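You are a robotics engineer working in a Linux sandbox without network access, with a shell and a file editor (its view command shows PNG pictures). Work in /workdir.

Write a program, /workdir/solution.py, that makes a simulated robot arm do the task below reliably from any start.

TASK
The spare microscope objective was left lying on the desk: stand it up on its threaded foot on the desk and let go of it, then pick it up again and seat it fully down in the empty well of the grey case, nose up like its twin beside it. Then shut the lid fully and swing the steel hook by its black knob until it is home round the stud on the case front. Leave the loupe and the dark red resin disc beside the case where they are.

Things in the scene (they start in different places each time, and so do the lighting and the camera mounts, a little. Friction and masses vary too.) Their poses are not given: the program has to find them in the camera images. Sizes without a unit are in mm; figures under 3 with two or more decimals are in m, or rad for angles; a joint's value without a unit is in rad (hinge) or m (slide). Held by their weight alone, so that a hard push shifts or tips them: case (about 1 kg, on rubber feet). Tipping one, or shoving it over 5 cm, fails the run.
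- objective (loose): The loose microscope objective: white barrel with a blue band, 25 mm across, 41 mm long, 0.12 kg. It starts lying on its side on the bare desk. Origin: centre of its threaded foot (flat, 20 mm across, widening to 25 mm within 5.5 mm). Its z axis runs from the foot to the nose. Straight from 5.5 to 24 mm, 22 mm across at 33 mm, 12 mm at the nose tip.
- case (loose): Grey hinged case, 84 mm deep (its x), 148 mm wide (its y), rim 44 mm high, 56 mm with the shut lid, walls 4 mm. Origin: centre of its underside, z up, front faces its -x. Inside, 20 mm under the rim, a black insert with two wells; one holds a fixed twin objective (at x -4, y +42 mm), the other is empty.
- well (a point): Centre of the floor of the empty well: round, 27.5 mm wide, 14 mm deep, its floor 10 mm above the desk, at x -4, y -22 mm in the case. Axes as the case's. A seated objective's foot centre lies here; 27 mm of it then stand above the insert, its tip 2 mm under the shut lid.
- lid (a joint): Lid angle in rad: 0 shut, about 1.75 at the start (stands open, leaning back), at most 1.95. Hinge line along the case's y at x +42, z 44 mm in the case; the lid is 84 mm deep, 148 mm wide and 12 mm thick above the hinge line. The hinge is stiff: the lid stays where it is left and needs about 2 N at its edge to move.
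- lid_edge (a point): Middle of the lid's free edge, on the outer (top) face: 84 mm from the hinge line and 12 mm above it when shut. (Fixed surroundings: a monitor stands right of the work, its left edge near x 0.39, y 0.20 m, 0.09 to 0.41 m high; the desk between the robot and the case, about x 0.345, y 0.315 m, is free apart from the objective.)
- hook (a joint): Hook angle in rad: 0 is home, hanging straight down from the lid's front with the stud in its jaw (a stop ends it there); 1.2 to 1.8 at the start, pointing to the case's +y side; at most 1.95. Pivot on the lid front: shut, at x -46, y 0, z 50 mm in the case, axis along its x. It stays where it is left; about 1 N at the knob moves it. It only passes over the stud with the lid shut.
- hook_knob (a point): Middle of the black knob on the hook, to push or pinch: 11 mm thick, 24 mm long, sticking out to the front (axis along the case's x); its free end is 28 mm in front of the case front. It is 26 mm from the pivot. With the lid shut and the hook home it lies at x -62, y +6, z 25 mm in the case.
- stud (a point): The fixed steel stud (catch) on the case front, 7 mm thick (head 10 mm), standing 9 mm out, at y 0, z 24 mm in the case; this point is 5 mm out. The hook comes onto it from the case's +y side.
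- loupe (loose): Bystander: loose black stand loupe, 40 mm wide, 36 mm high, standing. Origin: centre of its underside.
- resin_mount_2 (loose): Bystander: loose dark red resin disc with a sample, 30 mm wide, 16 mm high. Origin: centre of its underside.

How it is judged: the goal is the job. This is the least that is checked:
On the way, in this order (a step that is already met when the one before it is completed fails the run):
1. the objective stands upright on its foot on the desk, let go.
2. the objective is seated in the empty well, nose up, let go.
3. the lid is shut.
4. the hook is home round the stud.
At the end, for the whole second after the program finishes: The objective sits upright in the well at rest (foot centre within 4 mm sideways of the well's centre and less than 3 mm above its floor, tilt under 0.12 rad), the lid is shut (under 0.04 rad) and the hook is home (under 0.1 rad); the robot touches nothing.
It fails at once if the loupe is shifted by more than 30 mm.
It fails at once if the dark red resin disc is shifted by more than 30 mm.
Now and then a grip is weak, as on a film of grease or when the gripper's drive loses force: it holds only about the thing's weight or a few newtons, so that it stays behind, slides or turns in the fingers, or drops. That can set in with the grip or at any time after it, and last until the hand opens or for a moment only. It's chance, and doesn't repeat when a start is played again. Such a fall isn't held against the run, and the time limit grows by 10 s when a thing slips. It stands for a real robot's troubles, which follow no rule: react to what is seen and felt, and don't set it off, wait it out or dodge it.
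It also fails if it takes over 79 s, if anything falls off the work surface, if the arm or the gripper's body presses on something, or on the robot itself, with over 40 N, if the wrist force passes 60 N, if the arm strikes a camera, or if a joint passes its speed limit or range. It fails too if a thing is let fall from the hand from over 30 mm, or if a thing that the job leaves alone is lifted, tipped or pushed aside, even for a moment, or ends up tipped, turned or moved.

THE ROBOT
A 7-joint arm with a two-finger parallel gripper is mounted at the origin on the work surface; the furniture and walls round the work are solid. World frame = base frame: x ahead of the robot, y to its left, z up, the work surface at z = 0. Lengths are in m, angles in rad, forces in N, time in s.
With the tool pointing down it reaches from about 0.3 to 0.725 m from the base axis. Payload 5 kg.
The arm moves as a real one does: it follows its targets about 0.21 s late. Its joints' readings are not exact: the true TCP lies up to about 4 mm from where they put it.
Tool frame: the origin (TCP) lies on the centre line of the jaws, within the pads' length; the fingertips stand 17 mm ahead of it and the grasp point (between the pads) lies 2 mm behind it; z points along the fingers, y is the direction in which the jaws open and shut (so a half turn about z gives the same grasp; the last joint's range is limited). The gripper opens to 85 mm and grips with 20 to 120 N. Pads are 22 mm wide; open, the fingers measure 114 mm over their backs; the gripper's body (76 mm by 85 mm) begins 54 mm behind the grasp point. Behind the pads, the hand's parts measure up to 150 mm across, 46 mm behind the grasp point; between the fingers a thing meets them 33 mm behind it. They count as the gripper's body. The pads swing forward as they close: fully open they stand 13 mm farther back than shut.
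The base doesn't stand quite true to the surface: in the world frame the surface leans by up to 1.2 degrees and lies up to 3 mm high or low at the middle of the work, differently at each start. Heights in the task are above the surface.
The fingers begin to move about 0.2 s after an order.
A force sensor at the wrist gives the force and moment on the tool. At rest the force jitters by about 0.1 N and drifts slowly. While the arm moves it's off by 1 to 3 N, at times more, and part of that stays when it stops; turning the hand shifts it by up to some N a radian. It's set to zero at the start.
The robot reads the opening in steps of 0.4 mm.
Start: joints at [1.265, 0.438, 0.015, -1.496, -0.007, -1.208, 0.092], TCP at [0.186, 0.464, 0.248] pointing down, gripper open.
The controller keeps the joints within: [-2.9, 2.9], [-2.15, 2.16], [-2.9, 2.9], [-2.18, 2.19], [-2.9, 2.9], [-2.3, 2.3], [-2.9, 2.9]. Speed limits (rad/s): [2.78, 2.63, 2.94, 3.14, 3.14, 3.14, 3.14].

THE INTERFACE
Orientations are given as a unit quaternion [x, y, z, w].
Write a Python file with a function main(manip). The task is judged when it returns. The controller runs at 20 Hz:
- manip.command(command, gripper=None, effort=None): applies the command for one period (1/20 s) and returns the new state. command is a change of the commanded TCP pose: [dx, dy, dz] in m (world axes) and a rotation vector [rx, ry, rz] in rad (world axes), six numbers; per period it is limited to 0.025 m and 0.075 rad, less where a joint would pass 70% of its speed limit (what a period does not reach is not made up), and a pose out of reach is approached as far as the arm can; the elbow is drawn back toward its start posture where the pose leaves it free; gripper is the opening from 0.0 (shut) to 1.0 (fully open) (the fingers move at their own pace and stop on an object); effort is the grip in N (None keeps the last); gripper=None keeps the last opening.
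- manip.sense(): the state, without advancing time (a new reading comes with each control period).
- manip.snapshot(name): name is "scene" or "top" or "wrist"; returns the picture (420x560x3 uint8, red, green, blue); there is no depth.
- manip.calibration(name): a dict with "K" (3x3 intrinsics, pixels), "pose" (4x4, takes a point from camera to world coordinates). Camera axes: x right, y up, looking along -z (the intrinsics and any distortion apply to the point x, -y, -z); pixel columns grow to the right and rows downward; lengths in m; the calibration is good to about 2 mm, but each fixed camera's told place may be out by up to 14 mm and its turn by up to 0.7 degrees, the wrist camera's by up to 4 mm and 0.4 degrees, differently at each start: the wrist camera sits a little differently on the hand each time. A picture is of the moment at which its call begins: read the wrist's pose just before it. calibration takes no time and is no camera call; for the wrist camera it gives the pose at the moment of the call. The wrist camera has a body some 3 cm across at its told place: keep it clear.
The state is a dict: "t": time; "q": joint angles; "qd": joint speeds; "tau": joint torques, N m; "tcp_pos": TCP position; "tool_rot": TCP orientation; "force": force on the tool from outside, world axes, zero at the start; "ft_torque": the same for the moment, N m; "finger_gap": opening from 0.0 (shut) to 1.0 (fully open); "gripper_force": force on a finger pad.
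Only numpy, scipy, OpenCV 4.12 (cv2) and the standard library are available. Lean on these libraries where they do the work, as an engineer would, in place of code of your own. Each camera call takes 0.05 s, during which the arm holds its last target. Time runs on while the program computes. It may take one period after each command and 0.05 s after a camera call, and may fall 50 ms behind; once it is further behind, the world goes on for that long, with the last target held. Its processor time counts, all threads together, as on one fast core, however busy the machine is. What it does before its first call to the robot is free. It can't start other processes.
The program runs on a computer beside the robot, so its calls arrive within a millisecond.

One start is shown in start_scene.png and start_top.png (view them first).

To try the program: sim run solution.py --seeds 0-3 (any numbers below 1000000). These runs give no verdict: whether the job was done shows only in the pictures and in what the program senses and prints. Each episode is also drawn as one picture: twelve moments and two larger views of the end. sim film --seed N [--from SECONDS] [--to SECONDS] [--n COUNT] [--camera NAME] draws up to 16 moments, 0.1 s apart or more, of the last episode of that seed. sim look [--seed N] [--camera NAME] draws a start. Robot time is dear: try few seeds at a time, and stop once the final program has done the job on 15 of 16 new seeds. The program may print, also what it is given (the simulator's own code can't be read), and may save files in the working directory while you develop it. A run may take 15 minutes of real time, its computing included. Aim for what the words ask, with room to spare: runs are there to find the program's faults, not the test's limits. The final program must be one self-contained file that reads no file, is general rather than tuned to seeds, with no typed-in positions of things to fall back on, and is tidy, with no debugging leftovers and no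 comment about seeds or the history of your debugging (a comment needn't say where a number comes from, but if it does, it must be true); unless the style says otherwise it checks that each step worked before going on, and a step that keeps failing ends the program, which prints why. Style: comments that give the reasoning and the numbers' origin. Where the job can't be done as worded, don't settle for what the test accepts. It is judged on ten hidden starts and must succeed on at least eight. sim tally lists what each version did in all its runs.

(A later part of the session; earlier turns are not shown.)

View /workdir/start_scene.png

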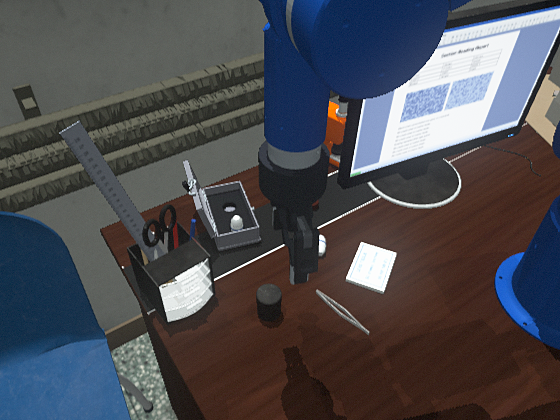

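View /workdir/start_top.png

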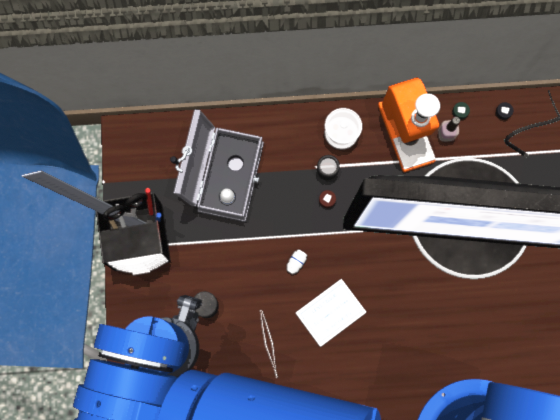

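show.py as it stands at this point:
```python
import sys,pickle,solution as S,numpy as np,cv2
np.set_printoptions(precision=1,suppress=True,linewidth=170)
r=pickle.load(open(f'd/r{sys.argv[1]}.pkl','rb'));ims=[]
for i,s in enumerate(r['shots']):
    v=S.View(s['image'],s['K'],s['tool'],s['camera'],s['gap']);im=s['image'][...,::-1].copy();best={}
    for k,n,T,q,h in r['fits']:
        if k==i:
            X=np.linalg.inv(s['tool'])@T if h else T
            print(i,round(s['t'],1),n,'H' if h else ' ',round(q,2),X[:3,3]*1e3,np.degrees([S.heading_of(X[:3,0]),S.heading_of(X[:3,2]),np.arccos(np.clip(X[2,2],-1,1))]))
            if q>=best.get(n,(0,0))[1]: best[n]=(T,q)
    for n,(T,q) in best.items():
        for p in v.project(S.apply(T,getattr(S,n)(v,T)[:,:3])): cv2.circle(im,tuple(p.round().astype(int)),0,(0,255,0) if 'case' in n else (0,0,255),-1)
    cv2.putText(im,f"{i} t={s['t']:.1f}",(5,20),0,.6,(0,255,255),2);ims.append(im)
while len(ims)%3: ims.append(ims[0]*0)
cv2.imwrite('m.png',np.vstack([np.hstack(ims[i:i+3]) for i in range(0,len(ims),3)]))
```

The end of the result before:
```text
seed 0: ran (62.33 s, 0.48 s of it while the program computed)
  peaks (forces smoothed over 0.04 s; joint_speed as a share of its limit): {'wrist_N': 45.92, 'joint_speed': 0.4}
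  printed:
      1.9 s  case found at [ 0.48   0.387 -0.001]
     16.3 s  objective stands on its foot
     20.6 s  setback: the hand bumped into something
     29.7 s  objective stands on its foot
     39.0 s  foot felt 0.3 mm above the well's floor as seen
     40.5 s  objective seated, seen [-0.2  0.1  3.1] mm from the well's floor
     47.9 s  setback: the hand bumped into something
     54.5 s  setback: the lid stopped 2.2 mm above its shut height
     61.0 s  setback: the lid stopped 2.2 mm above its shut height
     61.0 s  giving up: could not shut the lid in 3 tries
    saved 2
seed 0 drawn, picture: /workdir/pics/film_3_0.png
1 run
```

```bash
cd /workdir; cat > lg.py <<'E'
import sys,pickle,numpy as np
np.set_printoptions(precision=1,suppress=True,linewidth=190,floatmode='fixed')
r=pickle.load(open(f'd/r{sys.argv[1]}.pkl','rb'))
for s,g,o in r['log'][::int(sys.argv[4]) if len(sys.argv)>4 else 1]:
    if float(sys.argv[2])<=s['t']<=float(sys.argv[3]): print(f"{s['t']:.2f}",g[:3]*1e3,(s['tcp_pos']-g[:3])*1e3,'F',s['force'],f"gap {s['finger_gap']*85:.1f} gf {s['gripper_force']:.1f} q7 {s['q'][6]:.2f}")
E
python3 show.py 2; python3 lg.py 2 16.3 21 2; python3 lg.py 2 44 55 2
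```

View /workdir/m.png

View /workdir/pics/film_3_0.png

```text
0 1.8 pad_edges H 1.0 [-2.6  0.9 -5. ] [-0.  84.3  0. ]
1 1.9 open_case_edges   0.78 [479.8 386.7  -0.7] [ 66.7 -18.7   0.7]
1 1.9 open_case_edges   0.79 [479.8 386.7  -0.7] [ 66.6 -15.1   0.7]
1 1.9 open_case_edges   0.79 [479.9 386.7  -0.9] [ 66.7 -21.8   0.7]
1 1.9 objective_edges   0.49 [336.  337.8  13.3] [-31. -29.  90.]
1 1.9 objective_edges   0.98 [369.7 316.3  13.9] [-121.8  144.    90. ]
1 1.9 objective_edges   0.16 [356.6 326.6  -0.8] [-6.9 -4.2  0. ]
2 4.1 objective_edges   0.96 [370.3 315.6  14. ] [ -7.2 144.   90. ]
3 10.7 objective_edges H 0.67 [-12.5   0.   27.5] [  0.   -0.  129.5]
4 16.3 objective_edges   1.0 [338.  312.2   1. ] [  -6.9 -152.7    0. ]
5 25.2 objective_edges   0.28 [348.8 335.7  11.5] [-162.  -120.8   90. ]
5 25.2 objective_edges   0.3 [325.  290.9  13.4] [-139.5   63.8   90. ]
5 25.2 objective_edges   1.0 [337.4 316.1   1.4] [ -2.  -90.6   0. ]
6 29.7 objective_edges   1.0 [338.3 313.1   0.3] [ -6.6 -71.6   0. ]
7 34.5 objective_edges H 0.71 [ 0.  -0.  35.9] [-102.1    4.8  179.8]
7 34.5 open_case_edges   0.96 [481.1 387.4  -1.2] [ 66.7 -90.6   0.5]
8 40.5 open_case_edges   0.92 [481.2 387.1  -1. ] [ 66.6 -85.6   0.5]
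8 40.5 sunk_objective_edges   1.0 [499.7 374.5  11.9] [ 66.4 -85.8   0.5]
16.32 [342.3 311.7  80.3] [-0.5  0.1  0.7] F [-0.3 -2.1  0.1] gap 37.1 gf 0.0 q7 2.60
16.48 [342.3 311.7  79.9] [-0.8 -0.3  1.0] F [-0.4 -1.9  0.1] gap 37.1 gf 0.0 q7 2.61
16.57 [342.1 311.8  77.5] [-0.4 -0.4  3.2] F [-0.5 -2.1  0.1] gap 37.1 gf 0.0 q7 2.61
16.68 [341.6 311.8  72.3] [0.6 0.1 7.6] F [-0.5 -1.8  0.3] gap 37.1 gf 0.0 q7 2.61
16.77 [340.9 311.9  65.1] [ 1.8  1.1 13.4] F [-0.7 -2.0  0.2] gap 37.1 gf 0.0 q7 2.62
16.88 [340.1 312.0  57.6] [ 2.8  2.1 17.9] F [-0.0 -2.1  0.8] gap 37.1 gf 0.0 q7 2.62
16.98 [339.4 312.1  50.0] [ 2.7  1.8 18.0] F [-0.7 -2.0  0.4] gap 37.1 gf 0.0 q7 2.62
17.07 [338.7 312.1  42.8] [ 1.8  0.7 15.8] F [ 0.1 -2.7  0.5] gap 37.1 gf 0.0 q7 2.62
17.18 [338.2 312.2  37.6] [ 1.1  0.0 12.5] F [-0.4 -1.9  0.3] gap 37.1 gf 0.0 q7 2.62
17.27 [338.0 312.2  35.2] [ 0.5 -0.1  8.1] F [-0.2 -2.2 -0.0] gap 37.1 gf 0.0 q7 2.62
17.38 [338.0 312.2  34.8] [ 0.2 -0.1  4.1] F [-0.4 -2.3 -0.5] gap 37.1 gf 0.0 q7 2.62
17.48 [338.0 312.2  34.8] [0.1 0.0 2.0] F [-0.2 -1.9 -0.3] gap 37.1 gf 0.0 q7 2.63
17.57 [338.0 312.2  34.8] [0.3 0.3 1.4] F [-0.5 -2.0 -0.1] gap 37.1 gf 0.0 q7 2.63
17.68 [338.0 312.2  34.8] [0.3 0.3 1.0] F [-0.6 -2.1 -0.1] gap 37.1 gf 0.0 q7 2.63
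17.77 [338.0 312.2  34.8] [0.2 0.3 0.7] F [-0.5 -2.0 -0.0] gap 37.1 gf 0.0 q7 2.63
17.88 [338.0 312.2  34.8] [0.1 0.2 0.3] F [-0.4 -2.0  0.0] gap 37.1 gf 0.0 q7 2.63
17.98 [338.0 312.2  34.8] [-0.0  0.0  0.1] F [-0.5 -1.9  0.1] gap 37.1 gf 0.0 q7 2.63
18.07 [338.0 312.2  34.8] [-0.1 -0.1 -0.2] F [-0.3 -1.9  0.0] gap 31.2 gf 0.0 q7 2.64
18.18 [338.0 312.2  34.8] [-0.1 -0.2 -0.3] F [-4.5 -2.0 21.8] gap 22.6 gf 29.1 q7 2.64
18.27 [338.0 312.2  34.8] [ 0.0 -0.1 -0.4] F [-7.4 -3.3 30.3] gap 22.6 gf 29.9 q7 2.64
18.38 [338.0 312.2  36.0] [ 0.1 -0.0 -1.7] F [-10.2  -4.7  39.2] gap 22.6 gf 30.8 q7 2.64
18.48 [338.0 312.2  43.1] [ 0.1 -0.1 -8.8] F [-10.2  -2.4  44.4] gap 22.6 gf 31.3 q7 2.64
18.57 [338.0 312.2  43.1] [ 0.9  0.5 -7.3] F [-0.6 -1.9 -1.5] gap 22.6 gf 29.5 q7 2.64
18.68 [338.0 312.2  36.0] [0.9 0.5 3.0] F [-0.5 -2.3 -1.1] gap 22.6 gf 29.5 q7 2.65
18.77 [338.0 312.2  34.8] [0.9 0.7 4.7] F [-0.3 -2.1 -1.1] gap 22.6 gf 29.5 q7 2.65
18.88 [338.0 312.2  34.8] [-0.4  0.1  4.0] F [-0.4 -1.8 -1.5] gap 22.6 gf 29.5 q7 2.65
18.98 [338.0 312.2  34.8] [-0.3  0.3  3.6] F [-0.5 -2.2 -1.5] gap 22.6 gf 29.5 q7 2.65
19.07 [338.0 312.2  34.8] [0.5 0.9 3.2] F [-0.4 -2.2 -1.3] gap 22.6 gf 29.5 q7 2.65
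19.18 [338.0 312.2  34.8] [0.4 0.6 2.0] F [-0.4 -1.9 -1.2] gap 22.6 gf 29.5 q7 2.65
19.27 [338.0 312.2  34.4] [0.1 0.3 1.4] F [-0.6 -2.0 -1.4] gap 22.6 gf 29.5 q7 2.65
19.38 [338.0 312.2  33.6] [0.1 0.3 1.8] F [-0.5 -2.1 -1.5] gap 22.6 gf 29.5 q7 2.65
19.48 [338.0 312.2  32.8] [0.2 0.3 2.1] F [-0.5 -2.1 -1.4] gap 22.6 gf 29.5 q7 2.65
19.57 [338.0 312.2  34.6] [ 0.2  0.4 -0.2] F [-4.2 -1.7 25.2] gap 22.6 gf 32.0 q7 2.65
19.68 [338.0 312.2  34.6] [ 0.3  0.4 -0.2] F [-6.5 -1.9 29.8] gap 22.6 gf 32.5 q7 2.65
19.77 [338.0 312.2  34.6] [ 0.3  0.4 -0.2] F [-8.1 -2.7 33.5] gap 22.6 gf 32.8 q7 2.65
19.88 [338.0 312.2  34.6] [ 0.1  0.1 -0.5] F [-0.4 -2.0  0.3] gap 35.5 gf 0.0 q7 2.66
19.98 [338.0 312.2  34.6] [-0.2 -0.2 -0.8] F [-0.3 -2.1  0.1] gap 37.1 gf 0.0 q7 2.66
20.07 [338.0 312.2  34.8] [-0.2 -0.3 -1.1] F [-0.3 -1.9  0.1] gap 37.1 gf 0.0 q7 2.66
20.18 [338.0 312.2  37.9] [-0.2 -0.3 -4.2] F [-0.2 -2.0  0.3] gap 37.1 gf 0.0 q7 2.66
20.27 [338.0 312.2  47.7] [  0.0  -0.2 -13.7] F [-0.3 -2.3 -0.4] gap 37.1 gf 0.0 q7 2.66
20.38 [338.0 312.2  61.6] [ -0.8  -1.0 -23.4] F [ 0.0 -2.2 -0.6] gap 37.1 gf 0.0 q7 2.66
20.48 [338.0 312.2  71.4] [ -2.8  -2.4 -23.6] F [-1.2 -2.4 -0.3] gap 37.1 gf 0.0 q7 2.66
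20.57 [338.0 312.2  74.4] [ -1.8  -0.5 -14.1] F [-0.3 -2.3  0.3] gap 37.1 gf 0.0 q7 2.67
20.68 [338.0 312.2  74.8] [ 0.2  2.3 -4.9] F [ 0.2 -1.7  0.1] gap 37.1 gf 0.0 q7 2.67
20.77 [338.0 312.2  78.1] [ 0.4  1.8 -4.4] F [-0.6 -2.2  0.3] gap 37.1 gf 0.0 q7 2.67
20.88 [338.0 312.2  88.9] [ -0.5  -0.1 -13.7] F [-0.1 -2.4 -0.4] gap 37.1 gf 0.0 q7 2.67
20.98 [338.0 312.2 107.1] [ -1.3  -1.1 -27.0] F [ 0.2 -2.7 -1.3] gap 37.1 gf 0.0 q7 2.67
44.08 [529.2 397.7 127.8] [ 3.8 14.1  3.5] F [-1.3  0.1  0.8] gap 0.0 gf 0.8 q7 2.74
44.18 [526.7 391.8 125.1] [ 4.5 13.0  4.7] F [-0.6  0.2  1.0] gap 0.0 gf 0.7 q7 2.74
44.28 [524.3 386.2 121.9] [ 4.9 12.0  5.8] F [-0.5  0.0  0.4] gap 0.0 gf 0.7 q7 2.73
44.38 [522.0 380.8 118.1] [ 4.8 11.1  6.8] F [-1.8 -0.6  0.2] gap 0.0 gf 0.6 q7 2.72
44.48 [519.9 375.9 113.6] [ 4.6 10.4  8.0] F [-0.6 -0.1  0.3] gap 0.0 gf 0.5 q7 2.72
44.58 [518.0 371.5 108.7] [4.3 9.7 9.2] F [-0.2 -0.7  0.4] gap 0.0 gf 0.5 q7 2.71
44.68 [516.3 367.4 103.4] [ 4.0  8.8 10.2] F [-0.2 -1.2  0.4] gap 0.0 gf 0.5 q7 2.71
44.78 [514.8 363.9  97.6] [ 3.7  8.0 11.4] F [-0.5 -0.6 -0.0] gap 0.0 gf 0.4 q7 2.70
44.88 [513.5 360.8  91.5] [ 3.7  7.3 13.6] F [ 0.2 -1.1  0.3] gap 0.0 gf 0.3 q7 2.70
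44.98 [512.5 358.4  85.2] [ 3.9  6.8 16.6] F [-0.2 -1.2  0.6] gap 0.0 gf 0.3 q7 2.70
45.08 [511.8 356.8  79.6] [ 3.6  5.7 17.2] F [-1.4 -2.7  1.8] gap 0.0 gf 0.5 q7 2.69
45.18 [511.5 356.0  76.3] [ 2.5  3.6 12.7] F [ 0.1 -2.8  1.3] gap -0.0 gf 0.5 q7 2.69
45.28 [511.4 355.8  75.2] [1.2 1.5 6.5] F [-0.3 -1.4  0.4] gap -0.0 gf 0.3 q7 2.69
45.38 [511.4 355.8  75.2] [0.4 0.2 2.4] F [-0.2 -2.0  0.0] gap -0.0 gf 0.2 q7 2.69
45.48 [511.4 355.8  75.2] [ 0.4 -0.3  1.2] F [-0.8 -1.9  0.5] gap 0.0 gf 0.2 q7 2.69
45.58 [511.4 355.8  75.2] [ 0.5 -0.4  1.1] F [-0.6 -1.9  0.5] gap 0.0 gf 0.2 q7 2.69
45.68 [511.4 355.8  75.2] [ 0.5 -0.7  0.9] F [-0.7 -1.7  0.4] gap 0.0 gf 0.2 q7 2.69
45.78 [511.4 355.8  75.2] [ 0.6 -1.1  0.8] F [-0.9 -1.6  0.5] gap 0.0 gf 0.1 q7 2.69
45.88 [511.4 355.8  75.2] [ 1.1 -1.8  0.8] F [-0.5 -2.1  0.4] gap 0.0 gf 0.1 q7 2.69
45.98 [511.4 355.8  75.2] [ 0.8 -1.2  0.6] F [-0.2 -2.4  0.3] gap -0.0 gf 0.2 q7 2.69
46.08 [511.4 355.8  75.2] [ 0.2 -0.2  0.3] F [-0.4 -2.4  0.5] gap -0.0 gf 0.2 q7 2.69
46.18 [511.4 355.8  75.0] [0.0 0.0 0.4] F [-0.2 -2.2  0.6] gap -0.0 gf 0.2 q7 2.69
46.28 [511.4 355.8  74.6] [ 0.0 -0.1  0.7] F [-0.1 -1.9  0.4] gap -0.0 gf 0.1 q7 2.69
46.38 [511.4 355.8  74.2] [0.1 0.0 0.9] F [-0.7 -2.1  0.4] gap 0.0 gf 0.2 q7 2.69
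46.48 [511.4 355.8  73.8] [0.2 0.2 1.2] F [-0.4 -2.3  0.4] gap -0.0 gf 0.2 q7 2.69
46.58 [511.4 355.8  73.4] [0.2 0.3 1.4] F [-0.5 -2.6  0.6] gap 0.0 gf 0.2 q7 2.70
46.68 [511.4 355.8  73.0] [0.3 0.3 1.6] F [-0.8 -2.4  0.5] gap 0.0 gf 0.2 q7 2.70
46.78 [511.4 355.8  72.6] [0.4 0.4 1.9] F [-0.8 -2.3  0.5] gap 0.0 gf 0.2 q7 2.70
46.88 [511.4 355.8  72.2] [0.4 0.5 2.1] F [-0.7 -2.2  0.6] gap 0.0 gf 0.2 q7 2.70
46.98 [511.4 355.8  71.8] [0.5 0.5 2.3] F [-0.7 -2.2  0.9] gap 0.0 gf 0.3 q7 2.70
47.08 [511.4 355.8  73.8] [ 0.5  0.5 -0.2] F [-3.3 -1.6 20.6] gap 0.0 gf 10.2 q7 2.70
47.18 [511.4 355.8  74.7] [ 0.6  0.5 -1.1] F [-4.1 -2.4 22.2] gap 0.0 gf 11.0 q7 2.70
47.28 [511.4 355.8  79.7] [ 0.6  0.5 -6.2] F [-5.0 -3.4 23.5] gap 0.0 gf 11.7 q7 2.70
47.38 [511.4 355.8  88.6] [  0.6   0.5 -15.1] F [-5.2 -4.0 25.3] gap 0.0 gf 12.6 q7 2.70
47.48 [511.4 355.8  96.1] [ -1.1  -0.5 -21.4] F [-0.7 -1.9 -0.2] gap -0.0 gf 0.0 q7 2.70
47.58 [511.4 355.8  88.6] [-3.3 -2.0 -8.9] F [-1.0 -3.0  0.1] gap 0.0 gf 0.0 q7 2.70
47.68 [511.4 355.8  79.7] [-0.8 -0.1  6.2] F [-0.2 -1.5  0.9] gap 0.0 gf 0.0 q7 2.70
47.78 [511.4 355.8  74.7] [-0.5  0.1 11.9] F [-0.3 -1.9  0.3] gap 0.0 gf 0.0 q7 2.70
47.88 [511.4 355.8  73.8] [ 1.8  1.6 12.1] F [ 0.5 -0.9  0.0] gap 0.0 gf 0.0 q7 2.70
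47.98 [511.4 355.8  75.1] [2.6 2.3 7.2] F [ 0.3 -1.5  0.1] gap 0.0 gf 0.0 q7 2.70
48.08 [511.4 355.8  82.8] [ 0.8  1.0 -4.8] F [-0.6 -2.1 -0.7] gap 0.0 gf 0.0 q7 2.70
48.18 [511.4 355.8 100.1] [  0.5   0.6 -22.5] F [-0.6 -2.1 -0.1] gap 0.0 gf 0.0 q7 2.70
48.28 [511.4 355.8 123.4] [ -3.1  -2.6 -42.6] F [-1.2 -2.7 -1.8] gap 0.0 gf 0.0 q7 2.70
48.38 [511.4 355.8 144.6] [ -3.5  -2.7 -47.6] F [ 0.0 -1.8 -1.1] gap 0.0 gf 0.0 q7 2.70
48.48 [511.4 355.8 157.0] [ -1.4  -1.0 -37.7] F [-0.0 -1.6  0.6] gap 0.0 gf 0.0 q7 2.70
48.58 [511.4 355.8 160.9] [ -0.3   0.1 -22.5] F [-1.0 -2.1  1.1] gap 0.0 gf 0.0 q7 2.70
48.68 [511.5 356.0 161.1] [ -0.1   0.0 -10.8] F [-0.4 -2.8  0.7] gap 0.0 gf 0.0 q7 2.70
48.78 [512.9 359.2 161.1] [-1.4 -3.2 -5.0] F [-0.7 -1.8 -0.0] gap 0.0 gf 0.0 q7 2.70
48.88 [517.4 369.6 161.1] [ -5.3 -12.8  -2.4] F [-0.7 -2.6 -0.4] gap 0.0 gf 0.0 q7 2.70
48.98 [525.0 387.3 161.1] [ -8.6 -26.0   2.9] F [-0.1 -3.5  0.6] gap 0.0 gf 0.0 q7 2.71
49.08 [533.9 408.0 161.1] [ -9.9 -36.4   7.2] F [ 0.0 -4.0  0.8] gap 0.0 gf 0.0 q7 2.72
49.18 [542.8 428.7 161.1] [-11.1 -41.1   7.6] F [-1.3 -2.4  0.2] gap 0.0 gf 0.0 q7 2.74
49.28 [550.4 446.4 161.1] [-10.9 -39.4   6.8] F [-0.6 -1.5  0.3] gap 0.0 gf 0.0 q7 2.76
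49.38 [554.9 456.8 161.1] [ -7.7 -30.4   6.0] F [-0.4 -2.3  0.5] gap 0.0 gf 0.0 q7 2.77
49.48 [556.2 460.0 161.1] [ -3.0 -17.7   4.8] F [ 0.0 -1.7  0.2] gap 0.0 gf 0.0 q7 2.79
49.58 [556.3 460.2 161.0] [ 0.2 -8.1  3.5] F [-0.5 -1.0  0.7] gap 0.0 gf 0.0 q7 2.79
49.68 [556.3 460.2 159.5] [ 1.5 -4.2  4.3] F [-0.4 -1.9  0.3] gap 0.0 gf 0.0 q7 2.80
49.78 [556.3 460.3 154.5] [ 1.7 -2.8  8.6] F [-0.3 -2.0  0.3] gap 0.0 gf 0.0 q7 2.80
49.88 [556.3 460.3 146.0] [ 0.5 -2.0 14.9] F [-0.4 -2.0  0.4] gap 0.0 gf 0.0 q7 2.80
49.98 [556.3 460.4 136.6] [ 0.9  0.3 20.2] F [-0.1 -1.9  0.6] gap 0.0 gf 0.0 q7 2.80
50.08 [556.3 460.5 129.7] [ 0.3  2.4 18.1] F [ 0.7 -1.6  0.4] gap 0.0 gf 0.0 q7 2.80
50.18 [556.3 460.5 126.6] [-1.4  2.2 11.0] F [-0.5 -1.4 -0.3] gap 0.0 gf 0.0 q7 2.80
50.28 [556.3 460.5 126.1] [-0.6  0.5  5.1] F [-0.1 -2.0 -0.4] gap 0.0 gf 0.0 q7 2.80
50.38 [556.2 460.1 126.1] [0.4 0.1 2.4] F [-0.1 -2.1 -0.1] gap 0.0 gf 0.0 q7 2.80
50.48 [555.3 458.2 126.4] [1.4 2.3 1.1] F [-0.5 -1.9 -0.1] gap 0.0 gf 0.0 q7 2.80
50.58 [553.4 453.8 127.1] [ 2.1  6.2 -1.7] F [-0.1 -1.8  0.5] gap 0.0 gf 0.0 q7 2.80
50.68 [550.9 447.9 128.0] [ 2.0  9.4 -6.9] F [-0.5 -0.8 -0.2] gap 0.0 gf 0.0 q7 2.80
50.78 [548.1 441.6 128.9] [ 1.7 11.7 -8.1] F [-0.3 -1.6 -0.4] gap 0.0 gf 0.0 q7 2.80
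50.88 [545.4 435.3 129.9] [ 2.2 13.8 -4.7] F [-1.4 -1.2 -0.2] gap 0.0 gf 0.0 q7 2.79
50.98 [542.7 429.0 130.8] [ 3.0 14.9 -1.7] F [-0.5 -1.4 -0.3] gap 0.0 gf 0.0 q7 2.79
51.08 [539.9 422.7 131.6] [ 3.4 15.0 -1.0] F [-0.7 -2.1 -0.2] gap 0.0 gf 0.0 q7 2.78
51.18 [537.2 416.3 131.7] [ 3.4 14.9 -0.7] F [-0.1 -2.0  0.3] gap 0.0 gf 0.0 q7 2.78
51.28 [534.5 410.0 131.1] [ 3.4 14.9  0.3] F [-0.2 -1.8  0.6] gap 0.0 gf 0.0 q7 2.77
51.38 [531.8 403.8 129.8] [ 3.6 14.5  1.8] F [-0.2 -2.3  0.2] gap 0.0 gf 0.0 q7 2.76
51.48 [529.2 397.7 127.8] [ 4.3 13.6  3.6] F [-0.3 -1.3 -0.3] gap 0.0 gf 0.0 q7 2.76
51.58 [526.7 391.8 125.1] [ 4.9 12.7  4.9] F [-0.1 -1.6 -0.1] gap 0.0 gf 0.0 q7 2.75
51.68 [524.3 386.2 121.9] [ 5.0 11.9  5.9] F [-0.7 -1.7  0.4] gap 0.0 gf 0.0 q7 2.74
51.78 [522.0 380.8 118.1] [ 4.8 11.2  6.8] F [-0.6 -1.8  0.1] gap 0.0 gf 0.0 q7 2.74
51.88 [519.9 375.9 113.6] [ 4.5 10.5  8.0] F [-0.9 -2.0 -0.0] gap 0.0 gf 0.0 q7 2.73
51.98 [518.0 371.5 108.7] [4.2 9.8 9.2] F [-0.6 -1.9  0.2] gap 0.0 gf 0.0 q7 2.73
52.08 [516.3 367.4 103.4] [ 3.9  8.9 10.2] F [-0.7 -1.7 -0.1] gap 0.0 gf 0.0 q7 2.72
52.18 [514.8 363.9  97.6] [ 3.6  8.1 11.5] F [-0.2 -1.7 -0.3] gap 0.0 gf 0.0 q7 2.72
52.28 [513.5 360.8  91.5] [ 3.6  7.5 13.7] F [-0.5 -2.0  0.1] gap 0.0 gf 0.0 q7 2.71
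52.38 [512.5 358.4  85.2] [ 3.9  6.9 16.8] F [-0.7 -2.2  0.3] gap 0.0 gf 0.0 q7 2.71
52.48 [511.8 356.8  79.6] [ 3.7  5.8 17.1] F [-0.3 -2.5  0.9] gap 0.0 gf 0.0 q7 2.71
52.58 [511.5 356.0  76.3] [ 2.4  3.8 12.5] F [-0.5 -2.4  0.3] gap 0.0 gf 0.0 q7 2.71
52.68 [511.4 355.8  75.2] [0.9 1.8 6.3] F [-0.2 -2.1 -0.6] gap 0.0 gf 0.0 q7 2.70
52.78 [511.4 355.8  75.2] [0.2 0.7 2.3] F [-0.0 -1.8 -0.5] gap 0.0 gf 0.0 q7 2.70
52.88 [511.4 355.8  75.2] [0.2 0.4 1.2] F [-0.3 -2.0  0.2] gap 0.0 gf 0.0 q7 2.70
52.98 [511.4 355.8  75.2] [0.3 0.4 1.1] F [-0.4 -2.1  0.3] gap 0.0 gf 0.0 q7 2.70
53.08 [511.4 355.8  75.2] [0.3 0.2 1.0] F [-0.3 -2.0  0.3] gap 0.0 gf 0.0 q7 2.70
53.18 [511.4 355.8  75.0] [0.3 0.1 1.1] F [-0.4 -1.8  0.3] gap 0.0 gf 0.0 q7 2.70
53.28 [511.4 355.8  74.6] [ 0.3 -0.1  1.4] F [-0.3 -2.1  0.3] gap 0.0 gf 0.0 q7 2.70
53.38 [511.4 355.8  74.2] [ 0.4 -0.2  1.7] F [-0.4 -1.9  0.2] gap 0.0 gf 0.0 q7 2.70
53.48 [511.4 355.8  73.8] [ 0.5 -0.2  2.0] F [-0.5 -2.0  0.5] gap 0.0 gf 0.0 q7 2.70
53.58 [511.4 355.8  73.4] [ 0.7 -0.7  1.7] F [-0.4 -1.9 -0.1] gap 0.0 gf 0.0 q7 2.70
53.68 [511.4 355.8  73.0] [ 0.7 -1.1  1.3] F [-0.3 -1.8  0.1] gap 0.0 gf 0.0 q7 2.70
53.78 [511.4 355.8  72.6] [ 0.8 -1.2  1.3] F [-2.2 -1.2  5.2] gap 0.0 gf 2.6 q7 2.70
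53.88 [511.4 355.8  72.2] [ 0.8 -1.1  1.7] F [-3.7 -2.8  5.8] gap 0.0 gf 2.9 q7 2.70
53.98 [511.4 355.8  73.9] [ 0.7 -1.1 -0.1] F [-2.1 -5.1  9.7] gap 0.0 gf 4.8 q7 2.70
54.08 [511.4 355.8  74.8] [ 0.7 -1.1 -1.0] F [-1.3 -4.3 11.0] gap 0.0 gf 5.5 q7 2.70
54.18 [511.4 355.8  79.8] [ 0.8 -1.1 -6.0] F [-2.4 -3.9 11.7] gap 0.0 gf 5.8 q7 2.70
54.28 [511.4 355.8  88.7] [  0.8  -1.1 -15.0] F [-3.1 -5.0 14.4] gap 0.0 gf 7.1 q7 2.70
54.38 [511.4 355.8  96.1] [ -0.7  -2.0 -21.5] F [-0.2 -1.8 -0.4] gap 0.0 gf 0.0 q7 2.70
54.48 [511.4 355.8  98.7] [ -2.9  -3.3 -18.4] F [-0.7 -2.4 -0.9] gap 0.0 gf 0.0 q7 2.70
54.58 [511.4 355.8  99.1] [-0.8 -1.1 -8.9] F [-0.2 -2.2  0.6] gap 0.0 gf 0.0 q7 2.70
54.68 [511.4 355.8 102.9] [ 0.7  0.2 -6.0] F [-0.4 -1.8  0.5] gap 0.0 gf 0.0 q7 2.70
54.78 [511.4 355.8 115.4] [  0.1  -0.2 -15.3] F [-0.4 -1.9 -0.1] gap 0.0 gf 0.0 q7 2.71
54.88 [511.4 355.8 135.1] [ -0.8  -0.9 -29.4] F [-0.2 -2.8 -1.0] gap 0.0 gf 0.0 q7 2.71
54.98 [511.4 355.8 152.1] [ -0.6  -0.7 -33.3] F [-0.8 -2.4 -0.4] gap 0.0 gf 0.0 q7 2.71
```

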